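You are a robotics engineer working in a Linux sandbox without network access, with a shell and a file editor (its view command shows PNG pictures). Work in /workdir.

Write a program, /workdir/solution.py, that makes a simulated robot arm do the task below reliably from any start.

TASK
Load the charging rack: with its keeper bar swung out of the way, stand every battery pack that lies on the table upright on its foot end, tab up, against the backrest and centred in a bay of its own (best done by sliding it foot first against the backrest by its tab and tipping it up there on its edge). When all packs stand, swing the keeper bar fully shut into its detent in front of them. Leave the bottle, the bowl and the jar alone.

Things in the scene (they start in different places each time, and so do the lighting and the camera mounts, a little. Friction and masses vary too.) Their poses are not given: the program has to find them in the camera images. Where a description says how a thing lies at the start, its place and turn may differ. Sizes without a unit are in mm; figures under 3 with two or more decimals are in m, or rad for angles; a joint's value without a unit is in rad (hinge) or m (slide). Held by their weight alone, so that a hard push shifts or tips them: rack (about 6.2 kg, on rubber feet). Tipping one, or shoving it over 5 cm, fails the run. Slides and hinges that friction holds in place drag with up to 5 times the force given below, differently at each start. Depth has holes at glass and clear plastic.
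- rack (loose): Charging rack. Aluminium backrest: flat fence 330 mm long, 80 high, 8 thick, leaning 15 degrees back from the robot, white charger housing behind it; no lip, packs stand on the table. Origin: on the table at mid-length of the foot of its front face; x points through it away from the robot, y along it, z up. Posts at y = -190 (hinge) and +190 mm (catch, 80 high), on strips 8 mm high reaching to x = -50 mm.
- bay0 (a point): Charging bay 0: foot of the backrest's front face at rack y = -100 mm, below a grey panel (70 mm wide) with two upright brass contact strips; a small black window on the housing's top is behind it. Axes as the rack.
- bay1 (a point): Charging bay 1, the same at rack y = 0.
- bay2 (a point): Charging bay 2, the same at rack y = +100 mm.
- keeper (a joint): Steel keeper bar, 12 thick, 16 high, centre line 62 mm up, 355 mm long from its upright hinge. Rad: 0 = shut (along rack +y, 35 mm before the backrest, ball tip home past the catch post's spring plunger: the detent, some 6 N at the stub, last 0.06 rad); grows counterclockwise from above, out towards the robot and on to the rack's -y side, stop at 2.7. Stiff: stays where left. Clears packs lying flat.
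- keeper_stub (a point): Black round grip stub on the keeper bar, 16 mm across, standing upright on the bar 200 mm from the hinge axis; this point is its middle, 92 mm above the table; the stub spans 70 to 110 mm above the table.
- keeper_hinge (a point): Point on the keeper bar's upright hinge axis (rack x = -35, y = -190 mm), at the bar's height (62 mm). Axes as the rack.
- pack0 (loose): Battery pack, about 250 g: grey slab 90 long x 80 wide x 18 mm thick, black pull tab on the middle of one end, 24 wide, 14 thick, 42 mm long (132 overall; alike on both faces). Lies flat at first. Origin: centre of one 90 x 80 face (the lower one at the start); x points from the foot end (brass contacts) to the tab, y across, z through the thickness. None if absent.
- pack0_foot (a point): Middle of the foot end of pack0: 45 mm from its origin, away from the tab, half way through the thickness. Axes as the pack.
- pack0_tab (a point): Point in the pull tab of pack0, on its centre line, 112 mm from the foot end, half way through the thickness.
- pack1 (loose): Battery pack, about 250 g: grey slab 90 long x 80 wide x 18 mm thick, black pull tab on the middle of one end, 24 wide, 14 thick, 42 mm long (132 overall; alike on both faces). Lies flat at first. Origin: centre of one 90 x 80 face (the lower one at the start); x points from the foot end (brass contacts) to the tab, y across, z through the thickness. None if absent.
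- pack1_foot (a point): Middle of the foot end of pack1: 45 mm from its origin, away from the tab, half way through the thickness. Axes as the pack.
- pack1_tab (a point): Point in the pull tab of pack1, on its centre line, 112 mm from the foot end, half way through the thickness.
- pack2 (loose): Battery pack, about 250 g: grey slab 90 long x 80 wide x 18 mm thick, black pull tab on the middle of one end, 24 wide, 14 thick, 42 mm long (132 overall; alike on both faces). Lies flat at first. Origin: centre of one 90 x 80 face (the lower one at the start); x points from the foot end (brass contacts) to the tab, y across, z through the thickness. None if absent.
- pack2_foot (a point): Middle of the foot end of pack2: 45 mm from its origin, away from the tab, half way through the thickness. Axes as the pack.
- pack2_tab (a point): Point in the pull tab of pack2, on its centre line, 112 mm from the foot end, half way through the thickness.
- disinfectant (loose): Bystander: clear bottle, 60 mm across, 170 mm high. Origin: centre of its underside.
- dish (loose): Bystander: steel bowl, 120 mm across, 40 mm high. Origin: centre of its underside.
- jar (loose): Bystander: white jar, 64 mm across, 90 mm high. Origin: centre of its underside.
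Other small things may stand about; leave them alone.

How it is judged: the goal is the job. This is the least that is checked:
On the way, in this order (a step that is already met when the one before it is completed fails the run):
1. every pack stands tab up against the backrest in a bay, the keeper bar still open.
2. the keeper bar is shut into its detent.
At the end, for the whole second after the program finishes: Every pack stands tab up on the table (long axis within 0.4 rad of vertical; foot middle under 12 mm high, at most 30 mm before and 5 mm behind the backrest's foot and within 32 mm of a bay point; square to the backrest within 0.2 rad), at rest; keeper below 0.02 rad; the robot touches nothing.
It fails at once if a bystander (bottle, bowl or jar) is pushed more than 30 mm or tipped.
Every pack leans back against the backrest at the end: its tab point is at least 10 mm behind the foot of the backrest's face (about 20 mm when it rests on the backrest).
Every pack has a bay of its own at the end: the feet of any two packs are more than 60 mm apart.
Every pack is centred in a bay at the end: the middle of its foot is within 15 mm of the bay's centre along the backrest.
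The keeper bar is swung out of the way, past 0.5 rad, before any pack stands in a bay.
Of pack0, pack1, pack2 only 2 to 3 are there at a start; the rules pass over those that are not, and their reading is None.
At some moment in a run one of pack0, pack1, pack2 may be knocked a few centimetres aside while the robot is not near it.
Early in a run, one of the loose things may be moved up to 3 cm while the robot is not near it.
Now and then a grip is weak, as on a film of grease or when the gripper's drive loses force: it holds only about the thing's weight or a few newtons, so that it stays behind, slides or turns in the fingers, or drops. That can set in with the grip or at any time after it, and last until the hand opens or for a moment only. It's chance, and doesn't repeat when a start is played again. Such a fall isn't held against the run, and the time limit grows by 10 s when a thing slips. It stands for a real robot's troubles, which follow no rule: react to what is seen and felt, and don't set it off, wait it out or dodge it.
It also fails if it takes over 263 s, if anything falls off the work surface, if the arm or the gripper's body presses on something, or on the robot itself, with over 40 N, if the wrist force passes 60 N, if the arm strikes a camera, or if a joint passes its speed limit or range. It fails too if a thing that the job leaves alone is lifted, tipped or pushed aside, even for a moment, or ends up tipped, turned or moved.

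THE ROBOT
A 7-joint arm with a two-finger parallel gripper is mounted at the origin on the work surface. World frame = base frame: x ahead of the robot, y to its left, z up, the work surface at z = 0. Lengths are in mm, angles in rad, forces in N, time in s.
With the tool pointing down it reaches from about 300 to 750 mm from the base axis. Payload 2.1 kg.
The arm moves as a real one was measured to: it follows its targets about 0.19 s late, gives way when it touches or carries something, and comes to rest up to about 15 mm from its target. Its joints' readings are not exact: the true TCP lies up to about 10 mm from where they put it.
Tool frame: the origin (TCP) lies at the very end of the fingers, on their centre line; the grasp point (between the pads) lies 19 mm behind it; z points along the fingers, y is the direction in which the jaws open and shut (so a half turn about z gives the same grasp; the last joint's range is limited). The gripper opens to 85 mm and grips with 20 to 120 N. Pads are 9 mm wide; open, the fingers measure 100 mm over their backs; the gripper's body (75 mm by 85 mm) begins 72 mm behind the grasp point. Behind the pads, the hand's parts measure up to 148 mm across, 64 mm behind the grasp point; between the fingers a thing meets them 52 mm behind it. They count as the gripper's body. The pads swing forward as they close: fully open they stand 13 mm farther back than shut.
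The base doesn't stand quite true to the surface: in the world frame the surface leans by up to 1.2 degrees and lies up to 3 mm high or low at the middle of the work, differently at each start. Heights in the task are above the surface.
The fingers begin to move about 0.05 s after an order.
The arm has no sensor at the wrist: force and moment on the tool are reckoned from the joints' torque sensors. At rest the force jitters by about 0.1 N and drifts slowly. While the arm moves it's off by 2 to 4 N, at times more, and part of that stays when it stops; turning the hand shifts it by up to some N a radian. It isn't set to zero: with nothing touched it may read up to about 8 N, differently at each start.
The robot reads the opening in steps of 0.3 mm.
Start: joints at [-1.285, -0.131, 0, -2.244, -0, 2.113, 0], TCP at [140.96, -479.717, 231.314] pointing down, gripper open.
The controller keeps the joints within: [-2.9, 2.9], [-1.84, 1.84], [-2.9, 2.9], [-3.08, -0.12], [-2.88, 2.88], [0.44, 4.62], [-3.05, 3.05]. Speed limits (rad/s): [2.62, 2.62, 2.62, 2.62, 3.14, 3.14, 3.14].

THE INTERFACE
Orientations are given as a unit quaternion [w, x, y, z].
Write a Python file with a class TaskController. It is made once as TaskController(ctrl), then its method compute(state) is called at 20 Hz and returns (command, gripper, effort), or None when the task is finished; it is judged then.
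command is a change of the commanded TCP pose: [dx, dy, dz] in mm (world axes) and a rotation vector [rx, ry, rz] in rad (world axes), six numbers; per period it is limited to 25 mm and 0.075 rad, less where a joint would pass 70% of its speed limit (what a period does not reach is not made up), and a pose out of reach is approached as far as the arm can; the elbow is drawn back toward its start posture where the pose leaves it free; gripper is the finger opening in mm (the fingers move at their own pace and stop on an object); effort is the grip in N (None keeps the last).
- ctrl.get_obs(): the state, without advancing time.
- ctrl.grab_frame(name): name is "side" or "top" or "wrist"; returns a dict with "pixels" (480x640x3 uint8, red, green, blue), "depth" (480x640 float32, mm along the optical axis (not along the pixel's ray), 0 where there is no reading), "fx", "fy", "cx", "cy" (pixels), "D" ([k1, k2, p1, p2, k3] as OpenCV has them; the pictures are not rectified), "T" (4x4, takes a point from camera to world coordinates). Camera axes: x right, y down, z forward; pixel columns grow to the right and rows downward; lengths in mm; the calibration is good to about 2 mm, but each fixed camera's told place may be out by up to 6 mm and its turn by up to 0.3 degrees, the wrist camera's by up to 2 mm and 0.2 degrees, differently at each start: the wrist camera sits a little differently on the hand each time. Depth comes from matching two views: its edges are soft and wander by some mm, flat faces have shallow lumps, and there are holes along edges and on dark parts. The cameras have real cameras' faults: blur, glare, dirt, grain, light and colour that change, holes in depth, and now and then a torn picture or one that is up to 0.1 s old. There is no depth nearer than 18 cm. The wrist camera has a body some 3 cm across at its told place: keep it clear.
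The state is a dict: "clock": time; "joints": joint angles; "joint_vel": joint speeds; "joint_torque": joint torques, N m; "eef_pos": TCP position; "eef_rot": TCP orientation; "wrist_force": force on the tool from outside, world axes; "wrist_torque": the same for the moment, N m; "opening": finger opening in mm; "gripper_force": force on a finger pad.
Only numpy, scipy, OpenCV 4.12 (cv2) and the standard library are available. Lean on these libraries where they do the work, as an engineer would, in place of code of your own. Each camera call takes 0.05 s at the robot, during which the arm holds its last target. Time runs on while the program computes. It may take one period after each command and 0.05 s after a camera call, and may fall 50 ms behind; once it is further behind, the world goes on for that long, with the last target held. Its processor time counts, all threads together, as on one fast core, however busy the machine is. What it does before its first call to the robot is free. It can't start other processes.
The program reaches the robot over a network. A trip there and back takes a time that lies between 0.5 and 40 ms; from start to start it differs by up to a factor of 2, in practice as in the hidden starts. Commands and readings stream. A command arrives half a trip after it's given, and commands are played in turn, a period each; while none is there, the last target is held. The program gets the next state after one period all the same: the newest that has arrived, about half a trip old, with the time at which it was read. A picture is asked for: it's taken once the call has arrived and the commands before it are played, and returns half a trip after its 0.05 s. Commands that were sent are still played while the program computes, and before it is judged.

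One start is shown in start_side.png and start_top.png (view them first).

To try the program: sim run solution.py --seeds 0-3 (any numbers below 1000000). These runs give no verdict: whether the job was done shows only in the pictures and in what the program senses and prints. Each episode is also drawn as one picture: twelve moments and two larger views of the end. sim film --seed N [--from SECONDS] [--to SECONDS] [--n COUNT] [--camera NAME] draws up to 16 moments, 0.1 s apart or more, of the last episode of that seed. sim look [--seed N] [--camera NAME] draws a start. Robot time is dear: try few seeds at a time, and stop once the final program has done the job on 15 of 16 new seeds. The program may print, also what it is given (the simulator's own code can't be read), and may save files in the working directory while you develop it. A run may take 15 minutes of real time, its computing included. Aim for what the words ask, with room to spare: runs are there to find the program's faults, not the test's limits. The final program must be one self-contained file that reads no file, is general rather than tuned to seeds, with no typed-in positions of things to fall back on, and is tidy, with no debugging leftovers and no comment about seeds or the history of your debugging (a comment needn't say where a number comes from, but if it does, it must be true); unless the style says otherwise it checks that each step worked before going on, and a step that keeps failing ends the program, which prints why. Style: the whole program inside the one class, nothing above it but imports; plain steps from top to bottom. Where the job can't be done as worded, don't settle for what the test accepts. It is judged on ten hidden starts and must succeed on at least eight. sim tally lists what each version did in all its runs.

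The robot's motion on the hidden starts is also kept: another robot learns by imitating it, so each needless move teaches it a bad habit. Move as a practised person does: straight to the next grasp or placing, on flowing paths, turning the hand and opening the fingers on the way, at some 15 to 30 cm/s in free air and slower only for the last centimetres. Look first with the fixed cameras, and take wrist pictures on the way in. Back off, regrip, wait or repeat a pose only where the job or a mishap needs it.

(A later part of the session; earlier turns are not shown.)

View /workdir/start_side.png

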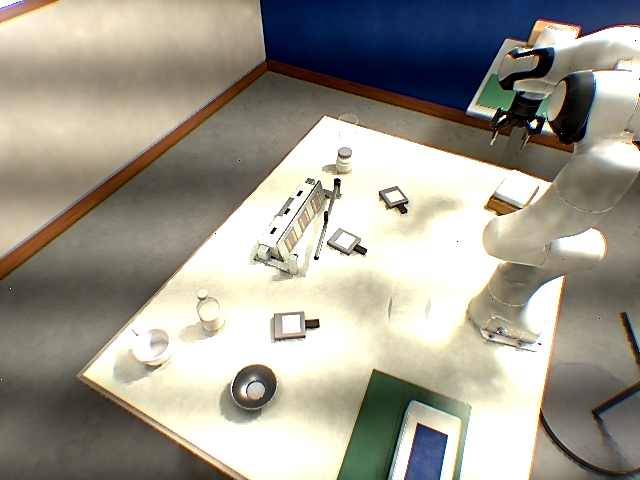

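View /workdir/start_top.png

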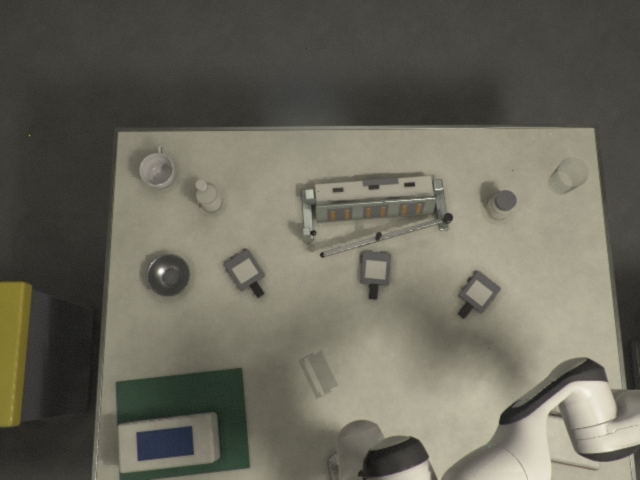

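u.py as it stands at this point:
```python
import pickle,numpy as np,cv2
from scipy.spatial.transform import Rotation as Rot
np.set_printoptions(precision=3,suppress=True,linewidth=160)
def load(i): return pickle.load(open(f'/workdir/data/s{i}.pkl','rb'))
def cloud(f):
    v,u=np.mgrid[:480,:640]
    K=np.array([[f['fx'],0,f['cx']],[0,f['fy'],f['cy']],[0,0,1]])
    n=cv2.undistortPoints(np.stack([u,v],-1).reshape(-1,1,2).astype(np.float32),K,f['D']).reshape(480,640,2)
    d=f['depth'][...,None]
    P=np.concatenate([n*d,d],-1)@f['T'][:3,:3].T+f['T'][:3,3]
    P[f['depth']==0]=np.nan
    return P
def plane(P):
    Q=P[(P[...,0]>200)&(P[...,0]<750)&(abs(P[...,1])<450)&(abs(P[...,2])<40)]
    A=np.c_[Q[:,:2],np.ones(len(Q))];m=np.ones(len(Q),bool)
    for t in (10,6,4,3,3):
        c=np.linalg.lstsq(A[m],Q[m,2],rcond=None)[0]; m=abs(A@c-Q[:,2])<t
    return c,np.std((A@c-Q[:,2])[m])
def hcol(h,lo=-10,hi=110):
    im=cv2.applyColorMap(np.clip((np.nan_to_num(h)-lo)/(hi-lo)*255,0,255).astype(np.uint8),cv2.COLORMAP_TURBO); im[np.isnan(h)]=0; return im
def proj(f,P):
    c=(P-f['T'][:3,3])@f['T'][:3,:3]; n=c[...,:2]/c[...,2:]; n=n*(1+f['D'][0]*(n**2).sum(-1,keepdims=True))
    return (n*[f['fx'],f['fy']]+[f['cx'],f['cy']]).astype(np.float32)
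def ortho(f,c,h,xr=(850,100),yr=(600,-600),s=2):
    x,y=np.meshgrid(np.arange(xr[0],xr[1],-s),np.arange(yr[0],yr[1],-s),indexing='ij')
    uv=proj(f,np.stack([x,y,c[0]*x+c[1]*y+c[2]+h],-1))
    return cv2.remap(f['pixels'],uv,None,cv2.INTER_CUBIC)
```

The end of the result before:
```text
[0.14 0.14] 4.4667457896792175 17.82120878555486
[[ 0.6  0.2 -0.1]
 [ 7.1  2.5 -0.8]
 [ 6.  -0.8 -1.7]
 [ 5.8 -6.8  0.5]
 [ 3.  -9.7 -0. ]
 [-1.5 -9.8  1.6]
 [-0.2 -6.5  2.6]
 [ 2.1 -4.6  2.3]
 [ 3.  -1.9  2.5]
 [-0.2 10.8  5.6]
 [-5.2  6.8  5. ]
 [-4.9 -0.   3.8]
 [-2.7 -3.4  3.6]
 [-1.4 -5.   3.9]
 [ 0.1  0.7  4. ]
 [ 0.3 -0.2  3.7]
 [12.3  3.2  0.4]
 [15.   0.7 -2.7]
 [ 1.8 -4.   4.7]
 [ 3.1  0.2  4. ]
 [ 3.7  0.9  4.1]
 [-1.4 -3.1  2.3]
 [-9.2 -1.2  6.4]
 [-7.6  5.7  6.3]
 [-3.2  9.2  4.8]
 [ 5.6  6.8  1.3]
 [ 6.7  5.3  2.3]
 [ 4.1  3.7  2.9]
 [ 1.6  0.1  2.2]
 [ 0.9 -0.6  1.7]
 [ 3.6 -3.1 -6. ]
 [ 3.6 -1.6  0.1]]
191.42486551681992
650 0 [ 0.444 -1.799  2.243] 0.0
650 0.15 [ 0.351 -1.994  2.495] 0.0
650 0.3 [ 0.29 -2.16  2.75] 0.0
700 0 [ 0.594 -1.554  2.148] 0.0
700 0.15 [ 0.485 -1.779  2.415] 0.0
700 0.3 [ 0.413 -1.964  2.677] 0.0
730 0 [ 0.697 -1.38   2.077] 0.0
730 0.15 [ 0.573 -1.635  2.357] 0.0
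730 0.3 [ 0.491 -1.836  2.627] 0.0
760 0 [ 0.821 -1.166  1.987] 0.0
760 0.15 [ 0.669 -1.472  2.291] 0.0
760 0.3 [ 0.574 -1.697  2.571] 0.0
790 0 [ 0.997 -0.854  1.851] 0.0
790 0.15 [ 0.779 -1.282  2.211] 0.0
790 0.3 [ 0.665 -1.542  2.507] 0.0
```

```bash
cd /workdir; cat > solution.py <<'E'
import itertools
from types import SimpleNamespace

import cv2
import numpy as np
from scipy import ndimage
from scipy.interpolate import BPoly
from scipy.spatial.transform import Rotation


class TaskController:
    """Loads the charging rack: open the keeper, slide and tip up every pack, shut the keeper.

    Units are mm, rad, N and s. A hand pose is (x, y, z, yaw, lean); the jaws close across the
    yaw direction, and a positive lean tilts the fingers forward. A place on the table is
    (x, y, yaw). A lying pack's place is its grip point, heading from the tab to the foot.
    Steps that take time are generators, which yield one command a period.
    """

    PERIOD = 0.05
    LAG = 0.14                      # each of the two first-order lags that model the arm
    AIR_SPEED, SLIDE_SPEED, TIP_SPEED, PUSH_SPEED = 280.0, 190.0, 130.0, 45.0
    OPENING = 60.0
    PACK_GRIP, STUB_GRIP = 20.0, 60.0   # the tab must be able to pivot between the pads
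    FORCE_LIMIT = 35.0
    TRIES = 5

    BACK_LEAN = np.radians(15)
    BAYS = (-100.0, 0.0, 100.0)
    HINGE = np.array([-35.0, -190.0])
    STUB_RADIUS, BAR_LENGTH, STUB_GRIP_HEIGHT = 200.0, 355.0, 84.0
    THICK = 18.0
    REACH = 116.0                   # from a pack's foot to the grip point on its tab
    TIP_HEIGHT = 4.0                # of the fingertips when they grip a lying tab
    PRESS = 13.0                    # how far the soft arm is aimed into the corner while tipping
    END_LEAN = 0.15

    def __init__(self, ctrl):
        self.ctrl = ctrl
        self.rays = {}
        self.state = None
        self.opening, self.effort = self.OPENING, self.PACK_GRIP
        self.rack = None            # place of the rack, as the arm finds it
        self.rack_top = None        # place of the rack, as the top camera finds it
        self.rack_sure = False      # the wrist camera has seen the rack where it is now
        self.table = None           # z = table . (x, y, 1)
        self.rack_z = 0.0
        self.keeper = 0.0
        self.lying, self.standing = [], []
        self.count = 0
        self.clutter = np.zeros((0, 3))
        self.failures = {}
        self.job = self.run()

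    def compute(self, state):
        self.state = state
        try:
            return next(self.job, None)
        except RuntimeError as reason:
            print("Stopped:", reason)
            return None

    # ------------------------------------------------------------------ the job

    def run(self):
        self.start_arm()
        self.first_survey()
        while True:
            crooked = [pack for pack in self.standing if not self.well_placed(pack)]
            if self.lying and self.keeper < self.keeper_goal() - 0.15:
                step, done = "open the keeper", (yield from self.open_keeper())
            elif not self.rack_sure:
                step, done = "see the rack", (yield from self.inspect_rack())
            elif crooked:
                step, done = "straighten a pack", (yield from self.straighten(crooked[0]))
            elif self.lying:
                step, done = "load a pack", (yield from self.load_pack())
            elif len(self.standing) < self.count:
                step, done = "find every pack", (yield from self.search_packs())
            else:
                step, done = "shut the keeper", (yield from self.shut_keeper())
                if done:
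                    print(f"Done: {self.count} packs stand in their bays and the keeper is shut.")
                    return
            self.failures[step] = 0 if done else self.failures.get(step, 0) + 1
            if not done:
                print(f"{self.state['clock']:.1f} s: could not {step}")
            if self.failures[step] >= self.TRIES:
                raise RuntimeError(f"could not {step} in {self.TRIES} tries")

    def first_survey(self):
        """Find the table, the rack, the keeper, the packs and the clutter with the fixed cameras."""
        for camera in ("top", "side") * 3:
            view = self.look(camera)
            rack = view and self.fit_rack(view, self.find_rack(view))
            keeper = None if rack is None else self.find_keeper(view, rack)
            if keeper is not None:
                break
        else:
            raise RuntimeError("the fixed cameras do not show the rack and its keeper")
        self.table, self.rack, self.keeper = view.table, rack, keeper
        self.rack_top = rack.copy()
        self.rack_z = self.table_z(rack)
        self.lying = self.find_packs(view)
        self.count = max(2, len(self.lying))
        self.clutter = self.find_clutter(view)

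    def open_keeper(self):
        """Swing the keeper clear of the packs, then look at the table that it uncovered."""
        if not (yield from self.grip_stub()):
            return False
        swung = yield from self.swing(self.keeper_goal())
        yield from self.release()
        self.survey()
        return swung

    def load_pack(self):
        """Slide the next pack to its bay, tip it up and check that it stands."""
        index, bay = self.choose_pack()
        pack = self.lying.pop(index)
        goal = np.array([*pack[:2], self.table_z(pack) + self.TIP_HEIGHT, pack[2], 0.0])
        goal = yield from self.approach(goal, self.sight_pack)
        if goal is None:
            return False
        standing = False
        if (yield from self.grip(24.0, self.PACK_GRIP)) and (yield from self.slide(bay)):
            corner = yield from self.push_home(bay)
            if corner is not None:
                standing = yield from self.tip_up(corner, 0.08)
        yield from self.release()
        if standing and self.check_rack():
            if any(abs(pack.y - bay) < 50 for pack in self.standing):
                return True
        self.rack_sure = False
        return False

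    def straighten(self, pack):
        """Take a standing pack by its tab, lift it to the middle of its bay and lean it back."""
        bay = self.bay_for(pack)
        foot = np.array([pack.x, pack.y, pack.yaw])
        tab = self.to_world(self.rack, self.to_world(foot, [(self.REACH - 8) * np.sin(pack.lean), 0, 0]))
        goal = np.array([*tab[:2], self.rack_z + (self.REACH - 8) * np.cos(pack.lean), tab[2], self.END_LEAN])
        goal = yield from self.approach(goal, None)
        held = goal is not None and (yield from self.grip(24.0, self.PACK_GRIP))
        if held:
            upright = self.to_world(self.rack, foot)
            target = self.to_world(self.rack, [-self.THICK / 2 - 6, bay, 0])
            low, high = self.rack_z + self.REACH - 10, self.rack_z + self.REACH + 2
            stand = np.array([*upright[:2], low, upright[2], self.END_LEAN])
            yield from self.move([self.pose, stand], self.TIP_SPEED)
            yield from self.settle(3.0)
            yield from self.move([stand, [*upright[:2], high + 8, *stand[3:]],
                                  [*target[:2], high + 8, target[2], self.END_LEAN],
                                  [*target[:2], low + 2, target[2], self.END_LEAN]], self.TIP_SPEED / 2)
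            yield from self.settle(3.0)
            held = yield from self.tip_up(np.array([*self.to_world(self.rack, [0, bay]), self.rack_z]), np.pi / 2)
        yield from self.release()
        self.rack_sure = held and self.check_rack()
        return self.rack_sure and any(abs(p.y - bay) < 50 and self.well_placed(p) for p in self.standing)

    def inspect_rack(self):
        """Hover in front of the rack and see where it is and what stands in it or lies before it."""
        spot = self.to_world(self.rack, [-60, 0, 0])
        yield from self.travel(np.array([*spot[:2], self.rack_z + 200, spot[2], self.END_LEAN]))
        for _ in range(3):
            if self.check_rack(wide=True):
                return True
        yield from self.search_packs()
        return False

    def search_packs(self):
        """Take the hand to the open keeper, out of the fixed cameras' way, and look again."""
        spot = self.stub_pose(max(self.keeper, 2.0))
        yield from self.travel(spot + [0, 0, 100, 0, 0])
        self.lying = []
        self.survey()
        if not self.lying:
            self.rack_sure = False
        return bool(self.lying)

    def shut_keeper(self):
        """Check the loaded rack once more, swing the keeper into its detent and see that it is home."""
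        if not (yield from self.grip_stub()):
            return False
        if self.keeper > 1.2:
            self.survey()
        if self.lying or not self.rack_sure:
            yield from self.release()
            return False
        if (yield from self.swing(0.0)):
            yield from self.press_home()
        yield from self.release(32.0)
        yield from self.move([self.pose, self.pose + [0, 0, 90, 0, 0]], self.AIR_SPEED)
        yield from self.settle(10.0)
        self.opening = self.OPENING
        for _ in range(3):
            angle = self.keeper_gap()
            if angle is not None:
                self.keeper = angle
                return angle < 0.017
        return False

    # ------------------------------------------------------------------ handling

    def grip_stub(self):
        goal = yield from self.approach(self.stub_pose(self.keeper), self.sight_stub)
        if goal is None:
            self.rack_sure = False
            return False
        if (yield from self.grip(16.0, self.STUB_GRIP)):
            return True
        yield from self.release()
        return False

    def swing(self, angle):
        """Carry the stub round the hinge, leaving the arm soft along the bar."""
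        angles = np.linspace(self.keeper, angle, 80)
        path = np.array([self.stub_pose(a) for a in angles])
        path += np.outer(np.linspace(1, 0, 80), self.pose - path[0]) * [1, 1, 0, 1, 1]
        path[:, 2] += np.linspace(self.pose[2] - path[0, 2], 0, 80)
        for pose, _ in self.pace(path, self.AIR_SPEED, end_speed=self.PUSH_SPEED if angle == 0 else 0):
            yield from self.step(pose, soft=[-np.cos(pose[3]), -np.sin(pose[3]), 0])
            self.keeper = self.keeper_angle(self.state["eef_pos"])
            if not self.holding(16.0):
                return False
        if angle > 0:
            for _ in range(12):
                yield from self.step(pose, soft=[-np.cos(pose[3]), -np.sin(pose[3]), 0])
                self.keeper = self.keeper_angle(self.state["eef_pos"])
                if self.keeper > angle - 0.04:
                    break
        return self.holding(16.0)

    def press_home(self):
        """Go on pushing the stub until the bar has passed the detent and stopped."""
        ahead = np.array([np.cos(self.rack[2]), np.sin(self.rack[2]), 0])
        along = np.array([-ahead[1], ahead[0], 0])
        for _ in range(50):
            yield from self.step(self.pose + [*ahead * self.PUSH_SPEED * self.PERIOD, 0, 0], soft=[ahead, along], keep=True)
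            push = -self.force() @ ahead
            angle = self.keeper_angle(self.state["eef_pos"])
            if not self.holding(16.0) or push > 26 or (push > 16 and angle < 0.02):
                break

    def slide(self, bay):
        """Slide the pack on its foot edge until it points into the bay."""
        start = np.array([*self.pose[:2], self.pose[3]])
        places, _ = self.plan_slide(start, bay, self.lying)
        share = np.linspace(0, 1, len(places))
        gone = np.r_[0, np.cumsum(np.linalg.norm(np.diff(places[:, :2], axis=0), axis=1))]
        heights = self.pose[2] + (self.rack_z + self.TIP_HEIGHT - self.pose[2]) * share + 9 * np.minimum(1, gone / 25)
        path = np.column_stack([places[:, :2], heights, places[:, 2], 0 * share])
        for pose, _ in self.pace(path, self.SLIDE_SPEED, end_speed=self.PUSH_SPEED):
            yield from self.step(pose)
            if not self.holding(24.0):
                return False
        return True

    def push_home(self, bay):
        """Push the foot into the corner under the backrest; return that corner as it was felt."""
        ahead = np.array([np.cos(self.rack[2]), np.sin(self.rack[2]), 0])
        forces, places = [], []
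        while self.holding(24.0):
            yield from self.step(self.pose + [*ahead * self.PUSH_SPEED * self.PERIOD, 0, 0], soft=ahead, keep=True)
            foot = self.to_local(self.rack, self.state["eef_pos"][:2])[0] + self.REACH
            forces.append(-self.force() @ ahead)
            places.append(foot)
            if len(places) > 4 and places[-1] - places[-3] < 1.0 and forces[-1] - min(forces) > 3.5:
                if abs(foot) > 12:
                    return None
                return np.array([*self.to_world(self.rack, [foot, bay]), self.pose[2] - self.TIP_HEIGHT - 9])
            if foot > 14 or len(places) > 60:
                return None
        return None

    def tip_up(self, corner, start):
        """Lead the tab along its arc, pressing the foot into the corner as the tab pivots in the pads."""
        end = np.pi / 2 + self.BACK_LEAN + 0.02
        angle = np.linspace(start, end, 80)
        share = (angle - start) / (end - start)
        sin, cos = np.sin(angle), np.cos(angle)
        upper_edge = self.THICK * np.maximum(cos, 0)
        lower_edge = np.minimum(0, upper_edge * np.tan(self.BACK_LEAN) - self.THICK * sin)
        radius = self.REACH - self.PRESS * (1 - 0.6 * self.ease(share, 0.85, 1.0))
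        lean = self.pose[4] + (self.END_LEAN - self.pose[4]) * self.ease(share, 0.5, 1.0)
        x = lower_edge + self.THICK / 2 * sin - radius * cos + 5 * np.sin(lean)
        z = self.THICK / 2 * np.abs(cos) + radius * sin - 5 * np.cos(lean)
        xy = self.to_world([*corner[:2], self.rack[2]], np.column_stack([x, 0 * x]))
        path = np.column_stack([xy, corner[2] + z, np.full(80, self.rack[2]), lean])
        ahead = np.array([np.cos(self.rack[2]), np.sin(self.rack[2]), 0])
        self.absorb_bias(ahead)
        path += np.outer(1 - self.ease(share, 0.0, 0.15), self.pose - path[0])
        for pose, _ in self.pace(path, self.TIP_SPEED, start_speed=self.PUSH_SPEED):
            yield from self.step(pose, soft=self.state["eef_pos"] - corner)
            if not self.holding(24.0):
                return False
        for _ in range(16):
            yield from self.step(pose, soft=self.state["eef_pos"] - corner)
            if (pose[:3] - self.state["eef_pos"]) @ ahead < 4:
                break
        return self.holding(24.0)

    def grip(self, width, effort):
        self.force_zero = self.state["wrist_force"].copy()
        self.opening, self.effort = 0.0, effort
        before = np.inf
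        for _ in range(24):
            yield from self.step(self.pose, soft=np.eye(3), keep=True)
            if self.state["opening"] < width + 8 and abs(before - self.state["opening"]) < 0.4:
                break
            before = self.state["opening"]
        return abs(self.state["opening"] - width) < 3.5

    def holding(self, width):
        return self.state["opening"] > width - 5 and np.linalg.norm(self.force()) < self.FORCE_LIMIT

    def release(self, opening=OPENING):
        """Take the load off the fingers and open them."""
        self.absorb_bias(np.eye(3))
        start = self.pose.copy()
        rest = np.r_[self.state["eef_pos"] + [0, 0, 2], start[3:]]
        steps = int(np.ceil(np.linalg.norm(rest - start) / 7))
        for share in np.linspace(0, 1, steps + 1)[1:]:
            yield from self.step(start + (rest - start) * share, soft=np.eye(3))
        self.opening = opening
        for _ in range(16):
            yield from self.step(rest, soft=np.eye(3))
            if self.state["opening"] > opening - 6:
                break
        self.expected[:] = self.pose

    # ------------------------------------------------------------------ planning

    def stub_pose(self, angle):
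        stub = self.HINGE + self.STUB_RADIUS * np.array([-np.sin(angle), np.cos(angle)])
        x, y, yaw = self.to_world(self.rack, [*stub, angle - np.pi / 2])
        z = self.rack_z + self.table_z([x, y]) - self.table_z(self.rack) + self.STUB_GRIP_HEIGHT
        return np.array([x, y, z, yaw, 0.0])

    def polar(self, rack, xy):
        """Keeper angle and distance from the hinge of points on the table."""
        offset = self.to_local(rack, np.asarray(xy)[..., :2]) - self.HINGE
        angle = np.arctan2(-offset[..., 0], offset[..., 1])
        return np.where(angle < -1.5, angle + 2 * np.pi, angle), np.linalg.norm(offset, axis=-1)

    def keeper_angle(self, point):
        return float(self.polar(self.rack, point)[0])

    def keeper_goal(self):
        """The least opening that leaves the hand room at every lying pack and at every bay."""
        goal = 1.85
        for pack in self.lying:
            angle, radius = self.polar(self.rack, pack)
            goal = max(goal, angle + np.arcsin(min(1.0, 130 / radius)))
        limit = 2.65
        angle, radius = self.polar(self.rack, self.clutter[self.clutter[:, 2] > 45])
        blocking = (radius < self.BAR_LENGTH + 20) & (angle > 1.5)
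        if blocking.sum() > 10:
            limit = min(limit, np.sort((angle - 35 / radius)[blocking])[10])
        return min(goal, limit)

    def well_placed(self, pack):
        off_centre = min(abs(pack.y - bay) for bay in self.BAYS)
        return off_centre < 9 and abs(pack.yaw) < 0.12 and 0.19 < pack.lean < 0.35

    def bay_for(self, pack):
        """The bay of a standing pack, when all are shared out in their order along the rack."""
        packs = sorted(self.standing, key=lambda p: p.y)
        bays = min(itertools.combinations(self.BAYS, len(packs)),
                   key=lambda bays: sum((p.y - bay) ** 2 for p, bay in zip(packs, bays)))
        return next(bay for p, bay in zip(packs, bays) if p is pack)

    def choose_pack(self):
        """Share out the free bays from left to right, and take first the pack with the easiest way."""
        taken = [self.bay_for(pack) for pack in self.standing]
        free = [bay for bay in self.BAYS if bay not in taken]
        if not free:
            raise RuntimeError("a pack is left over but no bay is free")
        sides = [self.to_local(self.rack, pack)[1] for pack in self.lying]
        order = np.argsort(sides)[:len(free)]
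        bays = min(itertools.combinations(free, len(order)),
                   key=lambda bays: sum((sides[i] - bay) ** 2 for i, bay in zip(order, bays)))

        def cost(choice):
            index, bay = choice
            others = self.lying[:index] + self.lying[index + 1:]
            way = np.linalg.norm(self.lying[index][:2] - self.pose[:2])
            return self.plan_slide(self.lying[index], bay, others)[1] + way

        return min(zip(order, bays), key=cost)

    def plan_slide(self, pack, bay, others):
        """Pick the shortest clear curve to the mouth of a bay; return its places and its crowding."""
        cell, origin = 4.0, np.array([-520.0, -720.0])
        free = np.ones((160, 360), np.uint8)

        def block(place, x0, x1, half):
            corners = self.to_world(place, [[x0, -half], [x0, half], [x1, half], [x1, -half]])
            cv2.fillConvexPoly(free, np.round((corners - origin) / cell)[:, ::-1].astype(np.int32), 0)

        for side in (-190, 190):
            block([0, side, 0], -52, 90, 16)
        block([0, 0, 0], 12, 90, 190)
        for other in self.standing:
            block([other.x, other.y, other.yaw], -10, 20, 36)
        for other in others:
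            block(self.to_local(self.rack, other), 26, self.REACH, 40)
            block(self.to_local(self.rack, other), -16, 26, 12)
        cells = np.round((self.to_local(self.rack, self.clutter[:, :2]) - origin) / cell).astype(int)
        cells = cells[((cells >= 0) & (cells < free.shape)).all(axis=1)]
        free[cells[:, 0], cells[:, 1]] = 0
        room = cv2.distanceTransform(free, cv2.DIST_L2, 3) * cell

        start = self.to_local(self.rack, pack)
        end = np.array([-self.REACH - 22, bay])
        if abs(start[1] - bay) < 5 and abs(start[2]) < 0.1:
            end[0] = max(end[0], start[0] + 1)
        share = np.linspace(0, 1, 32)
        weights = BPoly(np.eye(4)[:, None], [0, 1])(share)
        gap = end - start[:2]
        curves = []
        for back, across, run_in, turned in itertools.product(
                (0, 40, 90, 150, 230), (0.0, 0.35), (0.15, 0.35, 0.7), (0.45, 0.85)):
            first = start[:2] + [max(gap[0], 0) / 3 - back, gap[1] * across]
            second = end - [run_in * np.linalg.norm(gap), 0]
            curves.append(np.column_stack([weights @ [start[:2], first, second, end],
                                           start[2] * (1 - self.ease(share, 0.0, turned))]))
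        curves = np.array(curves)
        outline = np.array([[a, b] for a in (26, 56, 86, self.REACH) for b in (-40, 40)]
                           + [[self.REACH, -14], [self.REACH, 14], [-16, 0], [0, -24], [0, 24]])
        sin, cos = np.sin(curves[..., 2:]), np.cos(curves[..., 2:])
        rows = (curves[..., :1] + cos * outline[:, 0] - sin * outline[:, 1] - origin[0]) / cell
        columns = (curves[..., 1:2] + sin * outline[:, 0] + cos * outline[:, 1] - origin[1]) / cell
        clearance = ndimage.map_coordinates(room, [rows, columns], order=1, mode="nearest").min(axis=2)
        crowding = (np.maximum(0, 24 - clearance) ** 2).sum(axis=1)
        legs = np.diff(curves[..., :2], axis=1)
        bending = np.diff(np.unwrap(np.arctan2(legs[..., 1], legs[..., 0])), axis=1) ** 2
        length = np.linalg.norm(legs, axis=2).sum(axis=1)
        best = np.argmin(length + crowding + 60 * bending.sum(axis=1))
        return self.to_world(self.rack, curves[best]), crowding[best]

    # ------------------------------------------------------------------ moving the arm

    def start_arm(self):
        forward = Rotation.from_quat(self.state["eef_rot"], scalar_first=True).apply([1, 0, 0])
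        self.pose = np.array([*self.state["eef_pos"], np.arctan2(forward[1], forward[0]), 0.0])
        self.sent = self.pose.copy()
        self.expected = np.array([self.pose, self.pose])
        self.bias = np.zeros(5)
        self.clock = self.state["clock"]
        self.force_zero = self.state["wrist_force"].copy()

    def force(self):
        return self.state["wrist_force"] - self.force_zero

    @staticmethod
    def attitude(pose):
        return Rotation.from_euler("ZYX", [pose[3], -pose[4], np.pi])

    def step(self, pose, soft=None, keep=False):
        """Command one period. Tracking errors are corrected, except along the soft directions.

        The correction built up along those directions fades away, unless it is to be kept.
        """
        elapsed, self.clock = self.state["clock"] - self.clock, self.state["clock"]
        blend = 1 - np.exp(-elapsed / self.LAG)
        self.expected[0] += (self.pose - self.expected[0]) * blend
        self.expected[1] += (self.expected[0] - self.expected[1]) * blend
        actual = Rotation.from_quat(self.state["eef_rot"], scalar_first=True)
        twist = (self.attitude(self.expected[1]) * actual.inv()).as_rotvec()[2]
        error = np.array([*(self.expected[1, :3] - self.state["eef_pos"]), twist, 0.0])
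        if soft is not None:
            axes = np.atleast_2d(soft)
            along = np.linalg.pinv(axes) @ axes
            error[:3] -= along @ error[:3]
            if not keep:
                self.bias[:3] -= 0.25 * along @ self.bias[:3]
        limit = np.array([40, 40, 20, 0.05, 0])
        self.bias = np.clip(self.bias + 2.5 * self.PERIOD * error, -limit, limit)
        self.pose = np.array(pose, float)
        change = self.pose + self.bias + 0.4 * error - self.sent
        change[:3] /= max(1, np.linalg.norm(change[:3]) / 24)
        change[3:] /= max(1, np.linalg.norm(change[3:]) / 0.07)
        turn = self.attitude(self.sent + change) * self.attitude(self.sent).inv()
        self.sent = self.sent + change
        yield np.r_[change[:3], turn.as_rotvec()], self.opening, self.effort

    def absorb_bias(self, axes):
        """Count the correction along some directions as part of the pose."""
        axes = np.atleast_2d(axes)
        part = axes.T @ axes @ self.bias[:3]
        self.pose[:3] += part
        self.expected[:, :3] += part
        self.bias[:3] -= part

    def pace(self, path, speed, start_speed=0.0, end_speed=0.0):
        """Yield a path's poses period by period with the distance left, slowing for bends and the end."""
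        acceleration = 650.0
        legs = np.diff(path, axis=0) * [1, 1, 1, 200, 200]
        lengths = np.linalg.norm(legs, axis=1) + 1e-6
        gone = np.r_[0, np.cumsum(lengths)]
        left = gone[-1] - gone
        bend = np.linalg.norm(np.diff(legs / lengths[:, None], axis=0), axis=1) / lengths[1:]
        speeds = np.minimum(speed, 55 + 2.4 * left)
        speeds[1:-1] = np.minimum(speeds[1:-1], np.sqrt(1.5 * acceleration / (bend + 1e-6)))
        speeds[0], speeds[-1] = start_speed, end_speed
        speeds = np.sqrt((speeds ** 2 + 2 * acceleration * np.abs(gone - gone[:, None])).min(axis=1))
        times = np.r_[0, np.cumsum(2 * lengths / (speeds[1:] + speeds[:-1]))]
        for time in np.linspace(0, times[-1], int(np.ceil(times[-1] / self.PERIOD)) + 1)[1:]:
            yield np.array([np.interp(time, times, column) for column in path.T]), np.interp(time, times, left)

    def move(self, points, speed):
        """Follow the Bezier curve of some poses."""
        for pose, _ in self.pace(BPoly(np.array(points)[:, None], [0, 1])(np.linspace(0, 1, 60)), speed):
            yield from self.step(pose)

    def settle(self, tolerance):
        for _ in range(24):
            if np.linalg.norm(self.state["eef_pos"] - self.pose[:3]) < tolerance:
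                return True
            yield from self.step(self.pose)
        return False

    def arc(self, goal, height):
        """A curve that rises clear of what the fingers are at and comes down on the goal from above."""
        start = self.pose
        above = start[2] - self.table_z(start)
        out = np.array([0.0, 0.0, np.clip(195 - above, 0, 190)])
        if start[4] > 0.05 and above < 150:
            out[:2] = -45 * np.array([np.cos(start[3]), np.sin(start[3])])
        up = np.array([0, 0, height])
        share = np.linspace(0, 1, 120)
        if above < 150:
            leave = [start[:3] + 0.45 * out, start[:3] + out]
        else:
            leave = [start[:3] + (goal[:3] + up - start[:3]) * k for k in (0.3, 0.65)]
        points = np.array([start[:3], *leave, goal[:3] + up, goal[:3] + 0.4 * up, goal[:3]])
        turned = self.ease(share, 0.15 if above < 150 else 0.0, 0.75)
        return np.column_stack([BPoly(points[:, None], [0, 1])(share),
                                start[3:] + np.outer(turned, goal[3:] - start[3:])])

    def travel(self, goal):
        for pose, _ in self.pace(self.arc(goal, 0.0), self.AIR_SPEED):
            yield from self.step(pose)
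        yield from self.settle(8.0)

    def approach(self, goal, sight):
        """Fly to a grasp, correcting it with wrist pictures on the way down; None if nothing is seen."""
        low = goal[2] - self.table_z(goal) < 50
        path = self.arc(goal, 270.0 if low else 220.0 if sight else 70.0)
        heights = ([150, 110, 75] if low else [125, 85, 55]) if sight else []
        aim, shift, seen, misses = goal.copy(), np.zeros(5), sight is None, 0
        rate = np.array([4.0, 4.0, 3.0, 0.04, 0.0])
        for pose, left in self.pace(path, self.AIR_SPEED):
            if left < 0.8 * np.linalg.norm(goal[:3] - path[0, :3]):
                self.opening = self.OPENING
            while True:
                offset = self.state["eef_pos"] - aim[:3]
                waiting = not seen and left < 75
                due = heights and left < 160 and offset[2] < heights[0] and np.linalg.norm(offset[:2]) < 80
                if due or waiting:
                    heights = heights[1:]
                    found = sight(aim)
                    misses += found is None
                    if found is not None:
                        aim, seen = found, True
                    elif not seen and misses > 5:
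                        return None
                shift += np.clip(0.35 * (aim - goal - shift), -rate, rate)
                yield from self.step(pose + shift)
                to_correct = np.linalg.norm((aim - goal - shift) * [1, 1, 1, 60, 0])
                if (seen or left >= 75) and to_correct < 4 + 0.6 * max(0, left - 30):
                    break
        self.pose = aim.copy()
        yield from self.settle(2.5)
        return aim if np.linalg.norm(self.state["eef_pos"] - aim[:3]) < 6 else None

    # ------------------------------------------------------------------ looking

    def survey(self):
        """Bring what is known up to date with the top camera, while the hand is at the open keeper."""
        for _ in range(3):
            view = self.look("top")
            rack = view and self.fit_rack(view, self.find_rack(view))
            if rack is not None:
                break
        else:
            self.rack_sure = False
            return
        if np.linalg.norm((rack - self.rack_top) * [1, 1, 200]) > 8:
            self.rack_sure = False
        if not self.rack_sure:
            self.rack = rack.copy()
        self.rack_top = rack
        found = [self.to_world(self.rack, self.to_local(rack, pack)) for pack in self.find_packs(view)]
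        hidden = [pack for pack in self.lying if np.linalg.norm(pack[:2] - self.pose[:2]) < 220
                  and all(np.linalg.norm(pack[:2] - other[:2]) > 70 for other in found)]
        self.lying = found + hidden
        standing = self.find_standing(view, rack)
        if len(standing) != len(self.standing) or any(abs(a.y - b.y) > 8 for a, b in zip(standing, self.standing)):
            self.rack_sure = False
        self.count = min(3, max(self.count, len(self.lying) + len(standing)))

    def check_rack(self, wide=False):
        """Measure the rack and the packs that stand in it with the wrist camera."""
        view = self.look("wrist")
        rack = view and self.fit_rack(view, self.rack)
        if rack is None:
            return False
        self.rack, self.rack_z, self.rack_sure = rack, view.table @ [*rack[:2], 1], True
        found = self.find_standing(view, rack)
        here = self.to_local(rack, self.state["eef_pos"][:2])[1]
        unseen = [] if wide else [pack for pack in self.standing if abs(pack.y - here) > 50]
        near = [pack for pack in found if wide or abs(pack.y - here) <= 50]
        self.standing = sorted(near + unseen, key=lambda pack: pack.y)
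        if wide:
            for pack in self.find_packs(view):
                self.lying = [p for p in self.lying if np.linalg.norm(p[:2] - pack[:2]) > 70] + [pack]
        return True

    def sight_pack(self, aim):
        view = self.look("wrist")
        packs = self.find_packs(view, near=aim) if view else []
        if not packs:
            return None
        x, y, yaw = min(packs, key=lambda pack: np.linalg.norm(pack[:2] - aim[:2]))
        return np.array([x, y, view.table @ [x, y, 1] + self.TIP_HEIGHT, aim[3] + self.wrap(yaw - aim[3]), 0.0])

    def sight_stub(self, aim):
        view = self.look("wrist")
        if not view:
            return None
        if not self.standing:
            rack = self.fit_rack(view, self.rack)
            if rack is not None:
                self.rack, self.rack_z, self.rack_sure = rack, view.table @ [*rack[:2], 1], True
        points = view.points[(np.abs(view.points[:, 2] - 108) < 12)
                             & (np.linalg.norm(view.points[:, :2] - aim[:2], axis=1) < 60)]
        points = points[self.to_local(self.rack, points[:, :2])[:, 0] < -15]
        if len(points) < 12:
            return None
        centre = np.median(points[:, :2], axis=0)
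        centre = points[np.linalg.norm(points[:, :2] - centre, axis=1) < 14, :2].mean(axis=0)
        self.keeper = self.keeper_angle(centre)
        return np.array([*centre, view.table @ [*centre, 1] + self.STUB_GRIP_HEIGHT, *self.stub_pose(self.keeper)[3:]])

    def keeper_gap(self):
        """The keeper's angle against the backrest, both taken from one wrist picture."""
        view = self.look("wrist")
        if not view:
            return None
        rack = self.fit_rack(view, self.rack)
        return self.find_keeper(view, self.rack if rack is None else rack)

    # ------------------------------------------------------------------ reading pictures

    def look(self, camera):
        """Take a picture; its points are (x, y, height above the table). None if no table shows."""
        frame = self.ctrl.grab_frame(camera)
        stride = 2 if camera == "wrist" else 1
        if camera not in self.rays:
            rows, columns = np.mgrid[:480:stride, :640:stride].astype(np.float32)
            matrix = np.array([[frame["fx"], 0, frame["cx"]], [0, frame["fy"], frame["cy"]], [0, 0, 1]])
            flat = cv2.undistortPoints(np.dstack([columns, rows]).reshape(-1, 1, 2), matrix, np.asarray(frame["D"]))
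            self.rays[camera] = cv2.convertPointsToHomogeneous(flat).reshape(-1, 3)
        pose = np.asarray(frame["T"], np.float32)
        depth = frame["depth"][::stride, ::stride].ravel()
        points = (self.rays[camera] * depth[:, None]) @ pose[:3, :3].T + pose[:3, 3]
        x, y, z = points.T
        points = points[(depth > 0) & (x > 200) & (x < 900) & (np.abs(y) < 640) & (z > -50) & (z < 230)]
        sample = points[::17][points[::17, 2] < 40]
        if len(sample) < 200:
            return None
        basis = np.column_stack([sample[:, :2], np.ones(len(sample))])
        table = np.array([0, 0, np.median(sample[:, 2])])
        for band in (12, 7, 4, 3):
            close = np.abs(basis @ table - sample[:, 2]) < band
            table = np.linalg.lstsq(basis[close], sample[close, 2], rcond=None)[0]
        points[:, 2] -= points[:, :2] @ table[:2] + table[2]
        clear = np.ones((480, 640), np.uint8)
        if camera == "wrist":
            hand = cv2.morphologyEx((frame["depth"][270:] == 0).astype(np.uint8), cv2.MORPH_OPEN, np.ones((7, 7)))
            clear[270:] -= cv2.dilate(hand, np.ones((9, 9)))
        return SimpleNamespace(frame=frame, table=table, points=points, raised=points[points[:, 2] > 9],
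                               clear=clear, wrist=camera == "wrist")

    @staticmethod
    def rectify(view, xy, height):
        """The picture's colours at a grid of points over the table, and which of them are in view."""
        frame = view.frame
        pose = np.asarray(frame["T"])
        seen = (np.dstack([xy, xy @ view.table[:2] + view.table[2] + height]) - pose[:3, 3]) @ pose[:3, :3]
        flat = seen[..., :2] / np.maximum(seen[..., 2:], 1)
        flat *= 1 + frame["D"][0] * (flat ** 2).sum(axis=2, keepdims=True)
        pixels = (flat * [frame["fx"], frame["fy"]] + [frame["cx"], frame["cy"]]).astype(np.float32)
        colours = cv2.remap(frame["pixels"], pixels, None, cv2.INTER_LINEAR, borderMode=cv2.BORDER_REPLICATE)
        return colours.astype(np.float32), cv2.remap(view.clear, pixels, None, cv2.INTER_NEAREST)

    def find_rack(self, view):
        """Roughly: the place where a long raised block is surrounded by bare table."""
        cell, origin, shape = 6.0, np.array([200.0, -640.0]), (118, 214)
        cells = np.ravel_multi_index(((view.points[:, :2] - origin) / cell).astype(int).T, shape, mode="clip")
        height = view.points[:, 2]
        votes = ((height > 30) & (height < 100)).astype(float) - (height < 12)
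        chart = np.bincount(cells, votes, np.prod(shape)) / np.maximum(1, np.bincount(cells, None, np.prod(shape)))
        chart = chart.reshape(shape).astype(np.float32)
        grid = self.grid(np.arange(-37, 38) * cell, np.arange(-37, 38) * cell)
        best = (-np.inf, None)
        for yaw in np.arange(-0.5, 0.51, 0.0625):
            x, y = np.moveaxis(self.to_local([0, 0, yaw], grid), -1, 0)
            model = ((x > 6) & (x < 88) & (np.abs(y) < 165)).astype(np.float32)
            model -= (x > -30) & (x < 0) & (np.abs(y) < 165)
            model -= (x > -10) & (x < 40) & (np.abs(y) > 170) & (np.abs(y) < 210)
            _, score, _, (column, row) = cv2.minMaxLoc(cv2.filter2D(chart, -1, model, borderType=cv2.BORDER_CONSTANT))
            if score > best[0]:
                best = (score, np.array([*(origin + cell * np.array([row + 0.5, column + 0.5])), yaw]))
        return best[1]

    def fit_rack(self, view, guess):
        """Exactly: the backrest's face from depth, the place along it from the brass strips."""
        rack, slope = guess.copy(), np.tan(self.BACK_LEAN)
        face = view.raised[(view.raised[:, 2] > 22) & (view.raised[:, 2] < 46)]
        local = self.to_local(rack, face[:, :2])
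        depth, side = local[:, 0] - slope * face[:, 2], local[:, 1]
        keep = (np.abs(depth) < 45) & (np.abs(side) < 160)
        for pack in self.standing:
            keep &= np.abs(side - pack.y) > 36
        depth, side = depth[keep], side[keep]
        if len(depth) < 60:
            return None
        line, most = None, 0
        for turn in np.arange(-0.12, 0.121, 0.02):
            counts = np.convolve(np.histogram(depth - turn * side, np.arange(-45, 46, 2))[0], [1, 1, 1], "same")
            behind = np.flatnonzero(counts > 0.3 * counts.max())[-1]
            peak = max(0, behind - 3) + np.argmax(counts[max(0, behind - 3):behind + 1])
            if counts[peak] > most:
                line, most = [turn, -44.0 + 2 * peak], counts[peak]
        for band in (6, 5, 4):
            close = np.abs(depth - np.polyval(line, side)) < band
            if close.sum() < 40 or np.ptp(side[close]) < 80:
                return None
            line = np.polyfit(side[close], depth[close], 1)
        rack = self.to_world(rack, [line[1], 0, -np.arctan(line[0])])

        heights, sides = np.arange(22.0, 58.0, 3), np.arange(-220.0, 221.0)
        colours, clear = self.rectify(view, self.to_world(rack, self.grid(heights * slope, sides)), heights[:, None])
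        warmth = (colours[..., 0] - colours[..., 2]) / (colours.sum(axis=2) + 30)
        shown = clear.sum(axis=0) >= 4
        profile = (warmth * clear).sum(axis=0) / np.maximum(1, clear.sum(axis=0))
        profile = np.where(shown, profile - np.median(profile[shown]), 0) if shown.any() else 0 * profile
        strips = np.abs(np.abs(np.abs(sides[45:-45, None] - self.BAYS)) - 20).min(axis=1)
        comb = (strips < 5) - 0.5 * ((strips >= 7) & (strips < 17))
        match = np.correlate(profile, comb, "valid") / 10
        if match.max() > 0.05 and len(self.standing) < 3:
            rack = self.to_world(rack, [0, np.argmax(match) - 45.0, 0])
        elif not self.standing:
            return None
        return rack

    def find_keeper(self, view, rack):
        points = view.raised[np.abs(view.raised[:, 2] - 66) < 14]
        angle, radius = self.polar(rack, points)
        keep = (radius > 70) & (radius < self.BAR_LENGTH - 15) & (radius * np.sin(angle) > -14) & (angle < 2.8)
        angle, radius = angle[keep], radius[keep]
        if len(angle) < 40:
            return None
        rings = np.histogram2d(angle, radius, [np.arange(-0.1, 2.85, 0.04), np.arange(70, 350, 10)])[0] > 0
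        best = -0.08 + 0.04 * np.argmax(rings.sum(axis=1))
        if rings.sum(axis=1).max() < 10:
            return None
        for band in (18, 12, 10):
            close = np.abs(angle - best) * radius < band
            best = np.average(angle[close], weights=radius[close] ** 2)
        return float(best)

    def pack_model(self, xy):
        """Brightness of a pack's face about its grip point, and where that is to be compared."""
        along, across = xy[..., 0] + 132 - self.REACH, np.abs(xy[..., 1])

        def box(start, end, half, grow=0):
            return (along > start - grow) & (along < end + grow) & (across < half + grow)

        shade = np.ones(along.shape, np.float32)
        shade[box(0, 42, 12)] = 0.2
        shade[box(42, 132, 40)] = 0.55
        shade[box(57.5, 107.5, 28)] = 1.1
        return shade, (box(0, 42, 12, 8) | box(42, 132, 40, 5)).astype(np.uint8)

    def find_packs(self, view, near=None):
        """Places of the lying packs, in the whole work area or about a hand pose."""
        cell, middle = 4.0, 52.0
        if near is None:
            xs, ys = np.arange(200, 850, cell), np.arange(-620, 620, cell)
        else:
            centre = self.to_world([near[0], near[1], near[3]], [middle, 0])
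            xs, ys = (np.arange(c - 156, c + 156, cell) for c in centre)
        colours, clear = self.rectify(view, self.grid(xs, ys), self.THICK)
        grey = colours.mean(axis=2)
        if not clear.any():
            return []
        grey = cv2.GaussianBlur(np.where(clear, grey, np.median(grey[clear > 0])), (0, 0), 0.7)
        offsets = self.grid(np.arange(-20, 21) * cell, np.arange(-20, 21) * cell)
        yaws = np.arange(-np.pi, np.pi, np.pi / 12)
        scores = []
        for yaw in yaws:
            shade, mask = self.pack_model(self.to_local([0, 0, yaw], offsets) + [middle, 0])
            scores.append(cv2.matchTemplate(grey, cv2.GaussianBlur(shade, (0, 0), 0.7), cv2.TM_CCOEFF_NORMED, mask=mask))
        scores = np.nan_to_num(np.array(scores), posinf=0, neginf=0)
        best = scores.max(axis=0) * clear[20:-20, 20:-20]
        packs = []
        for _ in range(6 if near is None else 2):
            _, score, _, (column, row) = cv2.minMaxLoc(best)
            if score < 0.45:
                break
            cv2.circle(best, (column, row), 16, 0, -1)
            place = [xs[row + 20], ys[column + 20], yaws[np.argmax(scores[:, row, column])]]
            pack = self.fit_pack(view, self.to_world(place, [-middle, 0, 0]))
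            if pack is not None:
                packs.append(pack)
        return packs

    def fit_pack(self, view, pack):
        """Align the pack's pattern with the picture; None unless both pattern and height agree."""
        cell, origin = 1.5, np.array([-32.0, -54.0])
        grid = self.grid(origin[0] + cell * np.arange(110), origin[1] + cell * np.arange(73))
        shade, mask = self.pack_model(grid)
        for blur in (7, 3):
            colours, clear = self.rectify(view, self.to_world(pack, grid), self.THICK)
            if (mask & clear).sum() < 0.6 * mask.sum():
                return None
            try:
                score, warp = cv2.findTransformECC(
                    shade, colours.mean(axis=2), np.eye(2, 3, dtype=np.float32), cv2.MOTION_EUCLIDEAN,
                    (cv2.TERM_CRITERIA_COUNT | cv2.TERM_CRITERIA_EPS, 12, 1e-3), mask & clear, blur)
            except cv2.error:
                return None
            moved = origin + cell * (warp @ [*(-origin / cell)[::-1], 1])[::-1]
            pack = self.to_world(pack, [*moved, -np.arctan2(warp[1, 0], warp[0, 0])])
        centre = self.to_world(pack, [self.REACH - 45, 0])
        close = (np.abs(view.points[:, 0] - centre[0]) < 28) & (np.abs(view.points[:, 1] - centre[1]) < 28)
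        heights = view.points[close, 2]
        heights = heights[heights < 45]
        if len(heights) > 40:
            plausible = 10 < np.median(heights) < 26 and score > 0.55
        else:
            plausible = score > 0.8
        return pack if plausible else None

    def find_standing(self, view, rack):
        """The packs that stand at the backrest: foot place in the rack's frame, and lean."""
        points = view.raised[(view.raised[:, 2] > 28) & (view.raised[:, 2] < 82)]
        x, y = self.to_local(rack, points[:, :2]).T
        height = points[:, 2]
        before = height * np.tan(self.BACK_LEAN) - x
        keep = (before > -8) & (before < 55) & (np.abs(y) < 172)
        x, y, height, front = x[keep], y[keep], height[keep], before[keep] > 10
        edges = np.arange(-230, 231, 2.0)
        fronts, every = (ndimage.gaussian_filter1d(np.histogram(v, edges)[0].astype(float), 1) for v in (y[front], y))
        chart = (2 * fronts - every) / (every + 0.5)
        box = np.r_[np.full(5, -1.0), np.ones(40), np.full(5, -1.0)]
        packs = []
        for _ in self.BAYS:
            match = np.convolve(chart, box, "valid")
            peak = np.argmax(match)
            if chart[peak + 5:peak + 45].sum() < 18:
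                break
            chart[peak + 5:peak + 45] = -0.01
            middle = edges[peak + 25]
            face = front & (np.abs(y - middle) < 30)
            basis = np.column_stack([np.ones(face.sum()), height[face], y[face] - middle])
            close = np.ones(face.sum(), bool)
            for band in (8, 4, 3):
                foot, slope, skew = fit = np.linalg.lstsq(basis[close], x[face][close], rcond=None)[0]
                close = np.abs(basis @ fit - x[face]) < band
            packs.append(SimpleNamespace(x=foot + self.THICK / 2, y=middle, yaw=-np.arctan(skew), lean=np.arctan(slope)))
        return sorted(packs, key=lambda pack: pack.y)

    def find_clutter(self, view):
        """Raised points that are neither rack, keeper nor pack."""
        points = view.raised[view.raised[:, 2] > 12]
        x, y = self.to_local(self.rack, points[:, :2]).T
        angle, radius = self.polar(self.rack, points)
        keep = ~((x > -70) & (x < 110) & (np.abs(y) < 225))
        keep &= (np.abs(angle - self.keeper) * radius > 25) | (radius > self.BAR_LENGTH + 25)
        for pack in self.lying:
            along, across = self.to_local(pack, points[:, :2]).T
            keep &= (np.abs(along - 50) > 78) | (np.abs(across) > 52) | (points[:, 2] > 28)
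        points = points[keep]
        _, cells, counts = np.unique(np.floor(points / 15) @ [1e6, 1e3, 1], return_inverse=True, return_counts=True)
        return points[counts[cells] >= 4]

    # ------------------------------------------------------------------ geometry

    def table_z(self, place):
        return self.table @ [place[0], place[1], 1]

    @staticmethod
    def grid(xs, ys):
        return np.stack(np.meshgrid(xs, ys, indexing="ij"), axis=-1)

    @staticmethod
    def wrap(angle):
        return (angle + np.pi) % (2 * np.pi) - np.pi

    @staticmethod
    def ease(share, start, end):
        part = np.clip((share - start) / (end - start), 0, 1)
        return part * part * (3 - 2 * part)

    def to_world(self, frame, local):
        """Points (x, y) or places (x, y, yaw) from a frame on the table to its parent frame."""
        out = np.array(local, float)
        sin, cos = np.sin(frame[2]), np.cos(frame[2])
        out[..., :2] = out[..., :2] @ [[cos, sin], [-sin, cos]] + np.asarray(frame[:2])
        out[..., 2:] = self.wrap(out[..., 2:] + frame[2])
        return out

    def to_local(self, frame, world):
        out = np.array(world, float)
        sin, cos = np.sin(frame[2]), np.cos(frame[2])
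        out[..., :2] = (out[..., :2] - np.asarray(frame[:2])) @ [[cos, -sin], [sin, cos]]
        out[..., 2:] = self.wrap(out[..., 2:] - frame[2])
        return out
E
cat > t1.py <<'E'
from u import *
import time,sys
from solution import TaskController as TC
cv2.setNumThreads(1)
class C:
    def __init__(s,d): s.d=d
    def grab_frame(s,n): return s.d[n]
I=[]
for i in range(12):
    d=load(i);c=TC(C(d));c.state=d['st'];c.start_arm()
    t=time.process_time();c.first_survey();t1=time.process_time()-t
    t=time.process_time();ch=c.choose_pack();t2=time.process_time()-t
    print(i,c.rack,round(c.keeper,3),'goal',round(c.keeper_goal(),2),np.round(c.lying,2).tolist(),ch,round(t1,2),round(t2,3))
    v=c.look('side');g=c.find_rack(v);r=c.fit_rack(v,g);print('   side',g,r,r is not None and c.find_keeper(v,r),np.round(c.find_packs(v),1).tolist())
    im=ortho(d['top'],c.table,18)[...,::-1].copy();im=np.clip(im*(170/np.median(im)),0,255).astype(np.uint8)
    px=lambda p:np.stack([(600-np.asarray(p)[...,1])/2,(850-np.asarray(p)[...,0])/2],-1).astype(np.int32)
    for p in px(c.clutter): cv2.circle(im,tuple(map(int,p)),0,(255,0,0))
    cv2.polylines(im,[px(c.to_world(c.rack,[[0,-165],[0,165]])),px([c.stub_pose(c.keeper_goal())[:2],c.to_world(c.rack,c.HINGE)])],0,(0,0,255))
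    from types import SimpleNamespace as S
    k=0
    while c.lying:
        j,b=c.choose_pack();p=c.lying.pop(j);pl,cr=c.plan_slide(p,b,c.lying);c.standing.append(S(x=-9,y=b,yaw=0,lean=.26));c.pose[:2]=c.to_world(c.rack,[0,b])
        col=[(0,160,0),(0,160,255),(255,0,255)][k];k+=1
        for q in pl[::6]: cv2.polylines(im,[px(c.to_world(q,[[26,-40],[116,-40],[116,40],[26,40]]))],1,col)
        cv2.polylines(im,[px(pl[:,:2])],0,col,2)
    I.append(im)
cv2.imwrite('m.png',np.vstack([np.hstack(I[k:k+3]) for k in range(0,12,3)]))
L,F=pickle.load(open('data/ex.pkl','rb'))
c=TC(C(load(3)));c.state=d['st'];c.start_arm();c.first_survey();print(c.rack,c.stub_pose(c.keeper));r0=c.rack.copy()
for k in 'abcde':
    c.ctrl.d=F[k];t=time.process_time();v=c.look('wrist');t1=time.process_time()
    print(k,c.sight_pack(np.array([445,-368,0,0,0.])),round(t1-t,3),round(time.process_time()-t1,3),c.fit_rack(v,r0),c.sight_stub(c.stub_pose(c.keeper)))
E
OMP_NUM_THREADS=1 python3 t1.py
```

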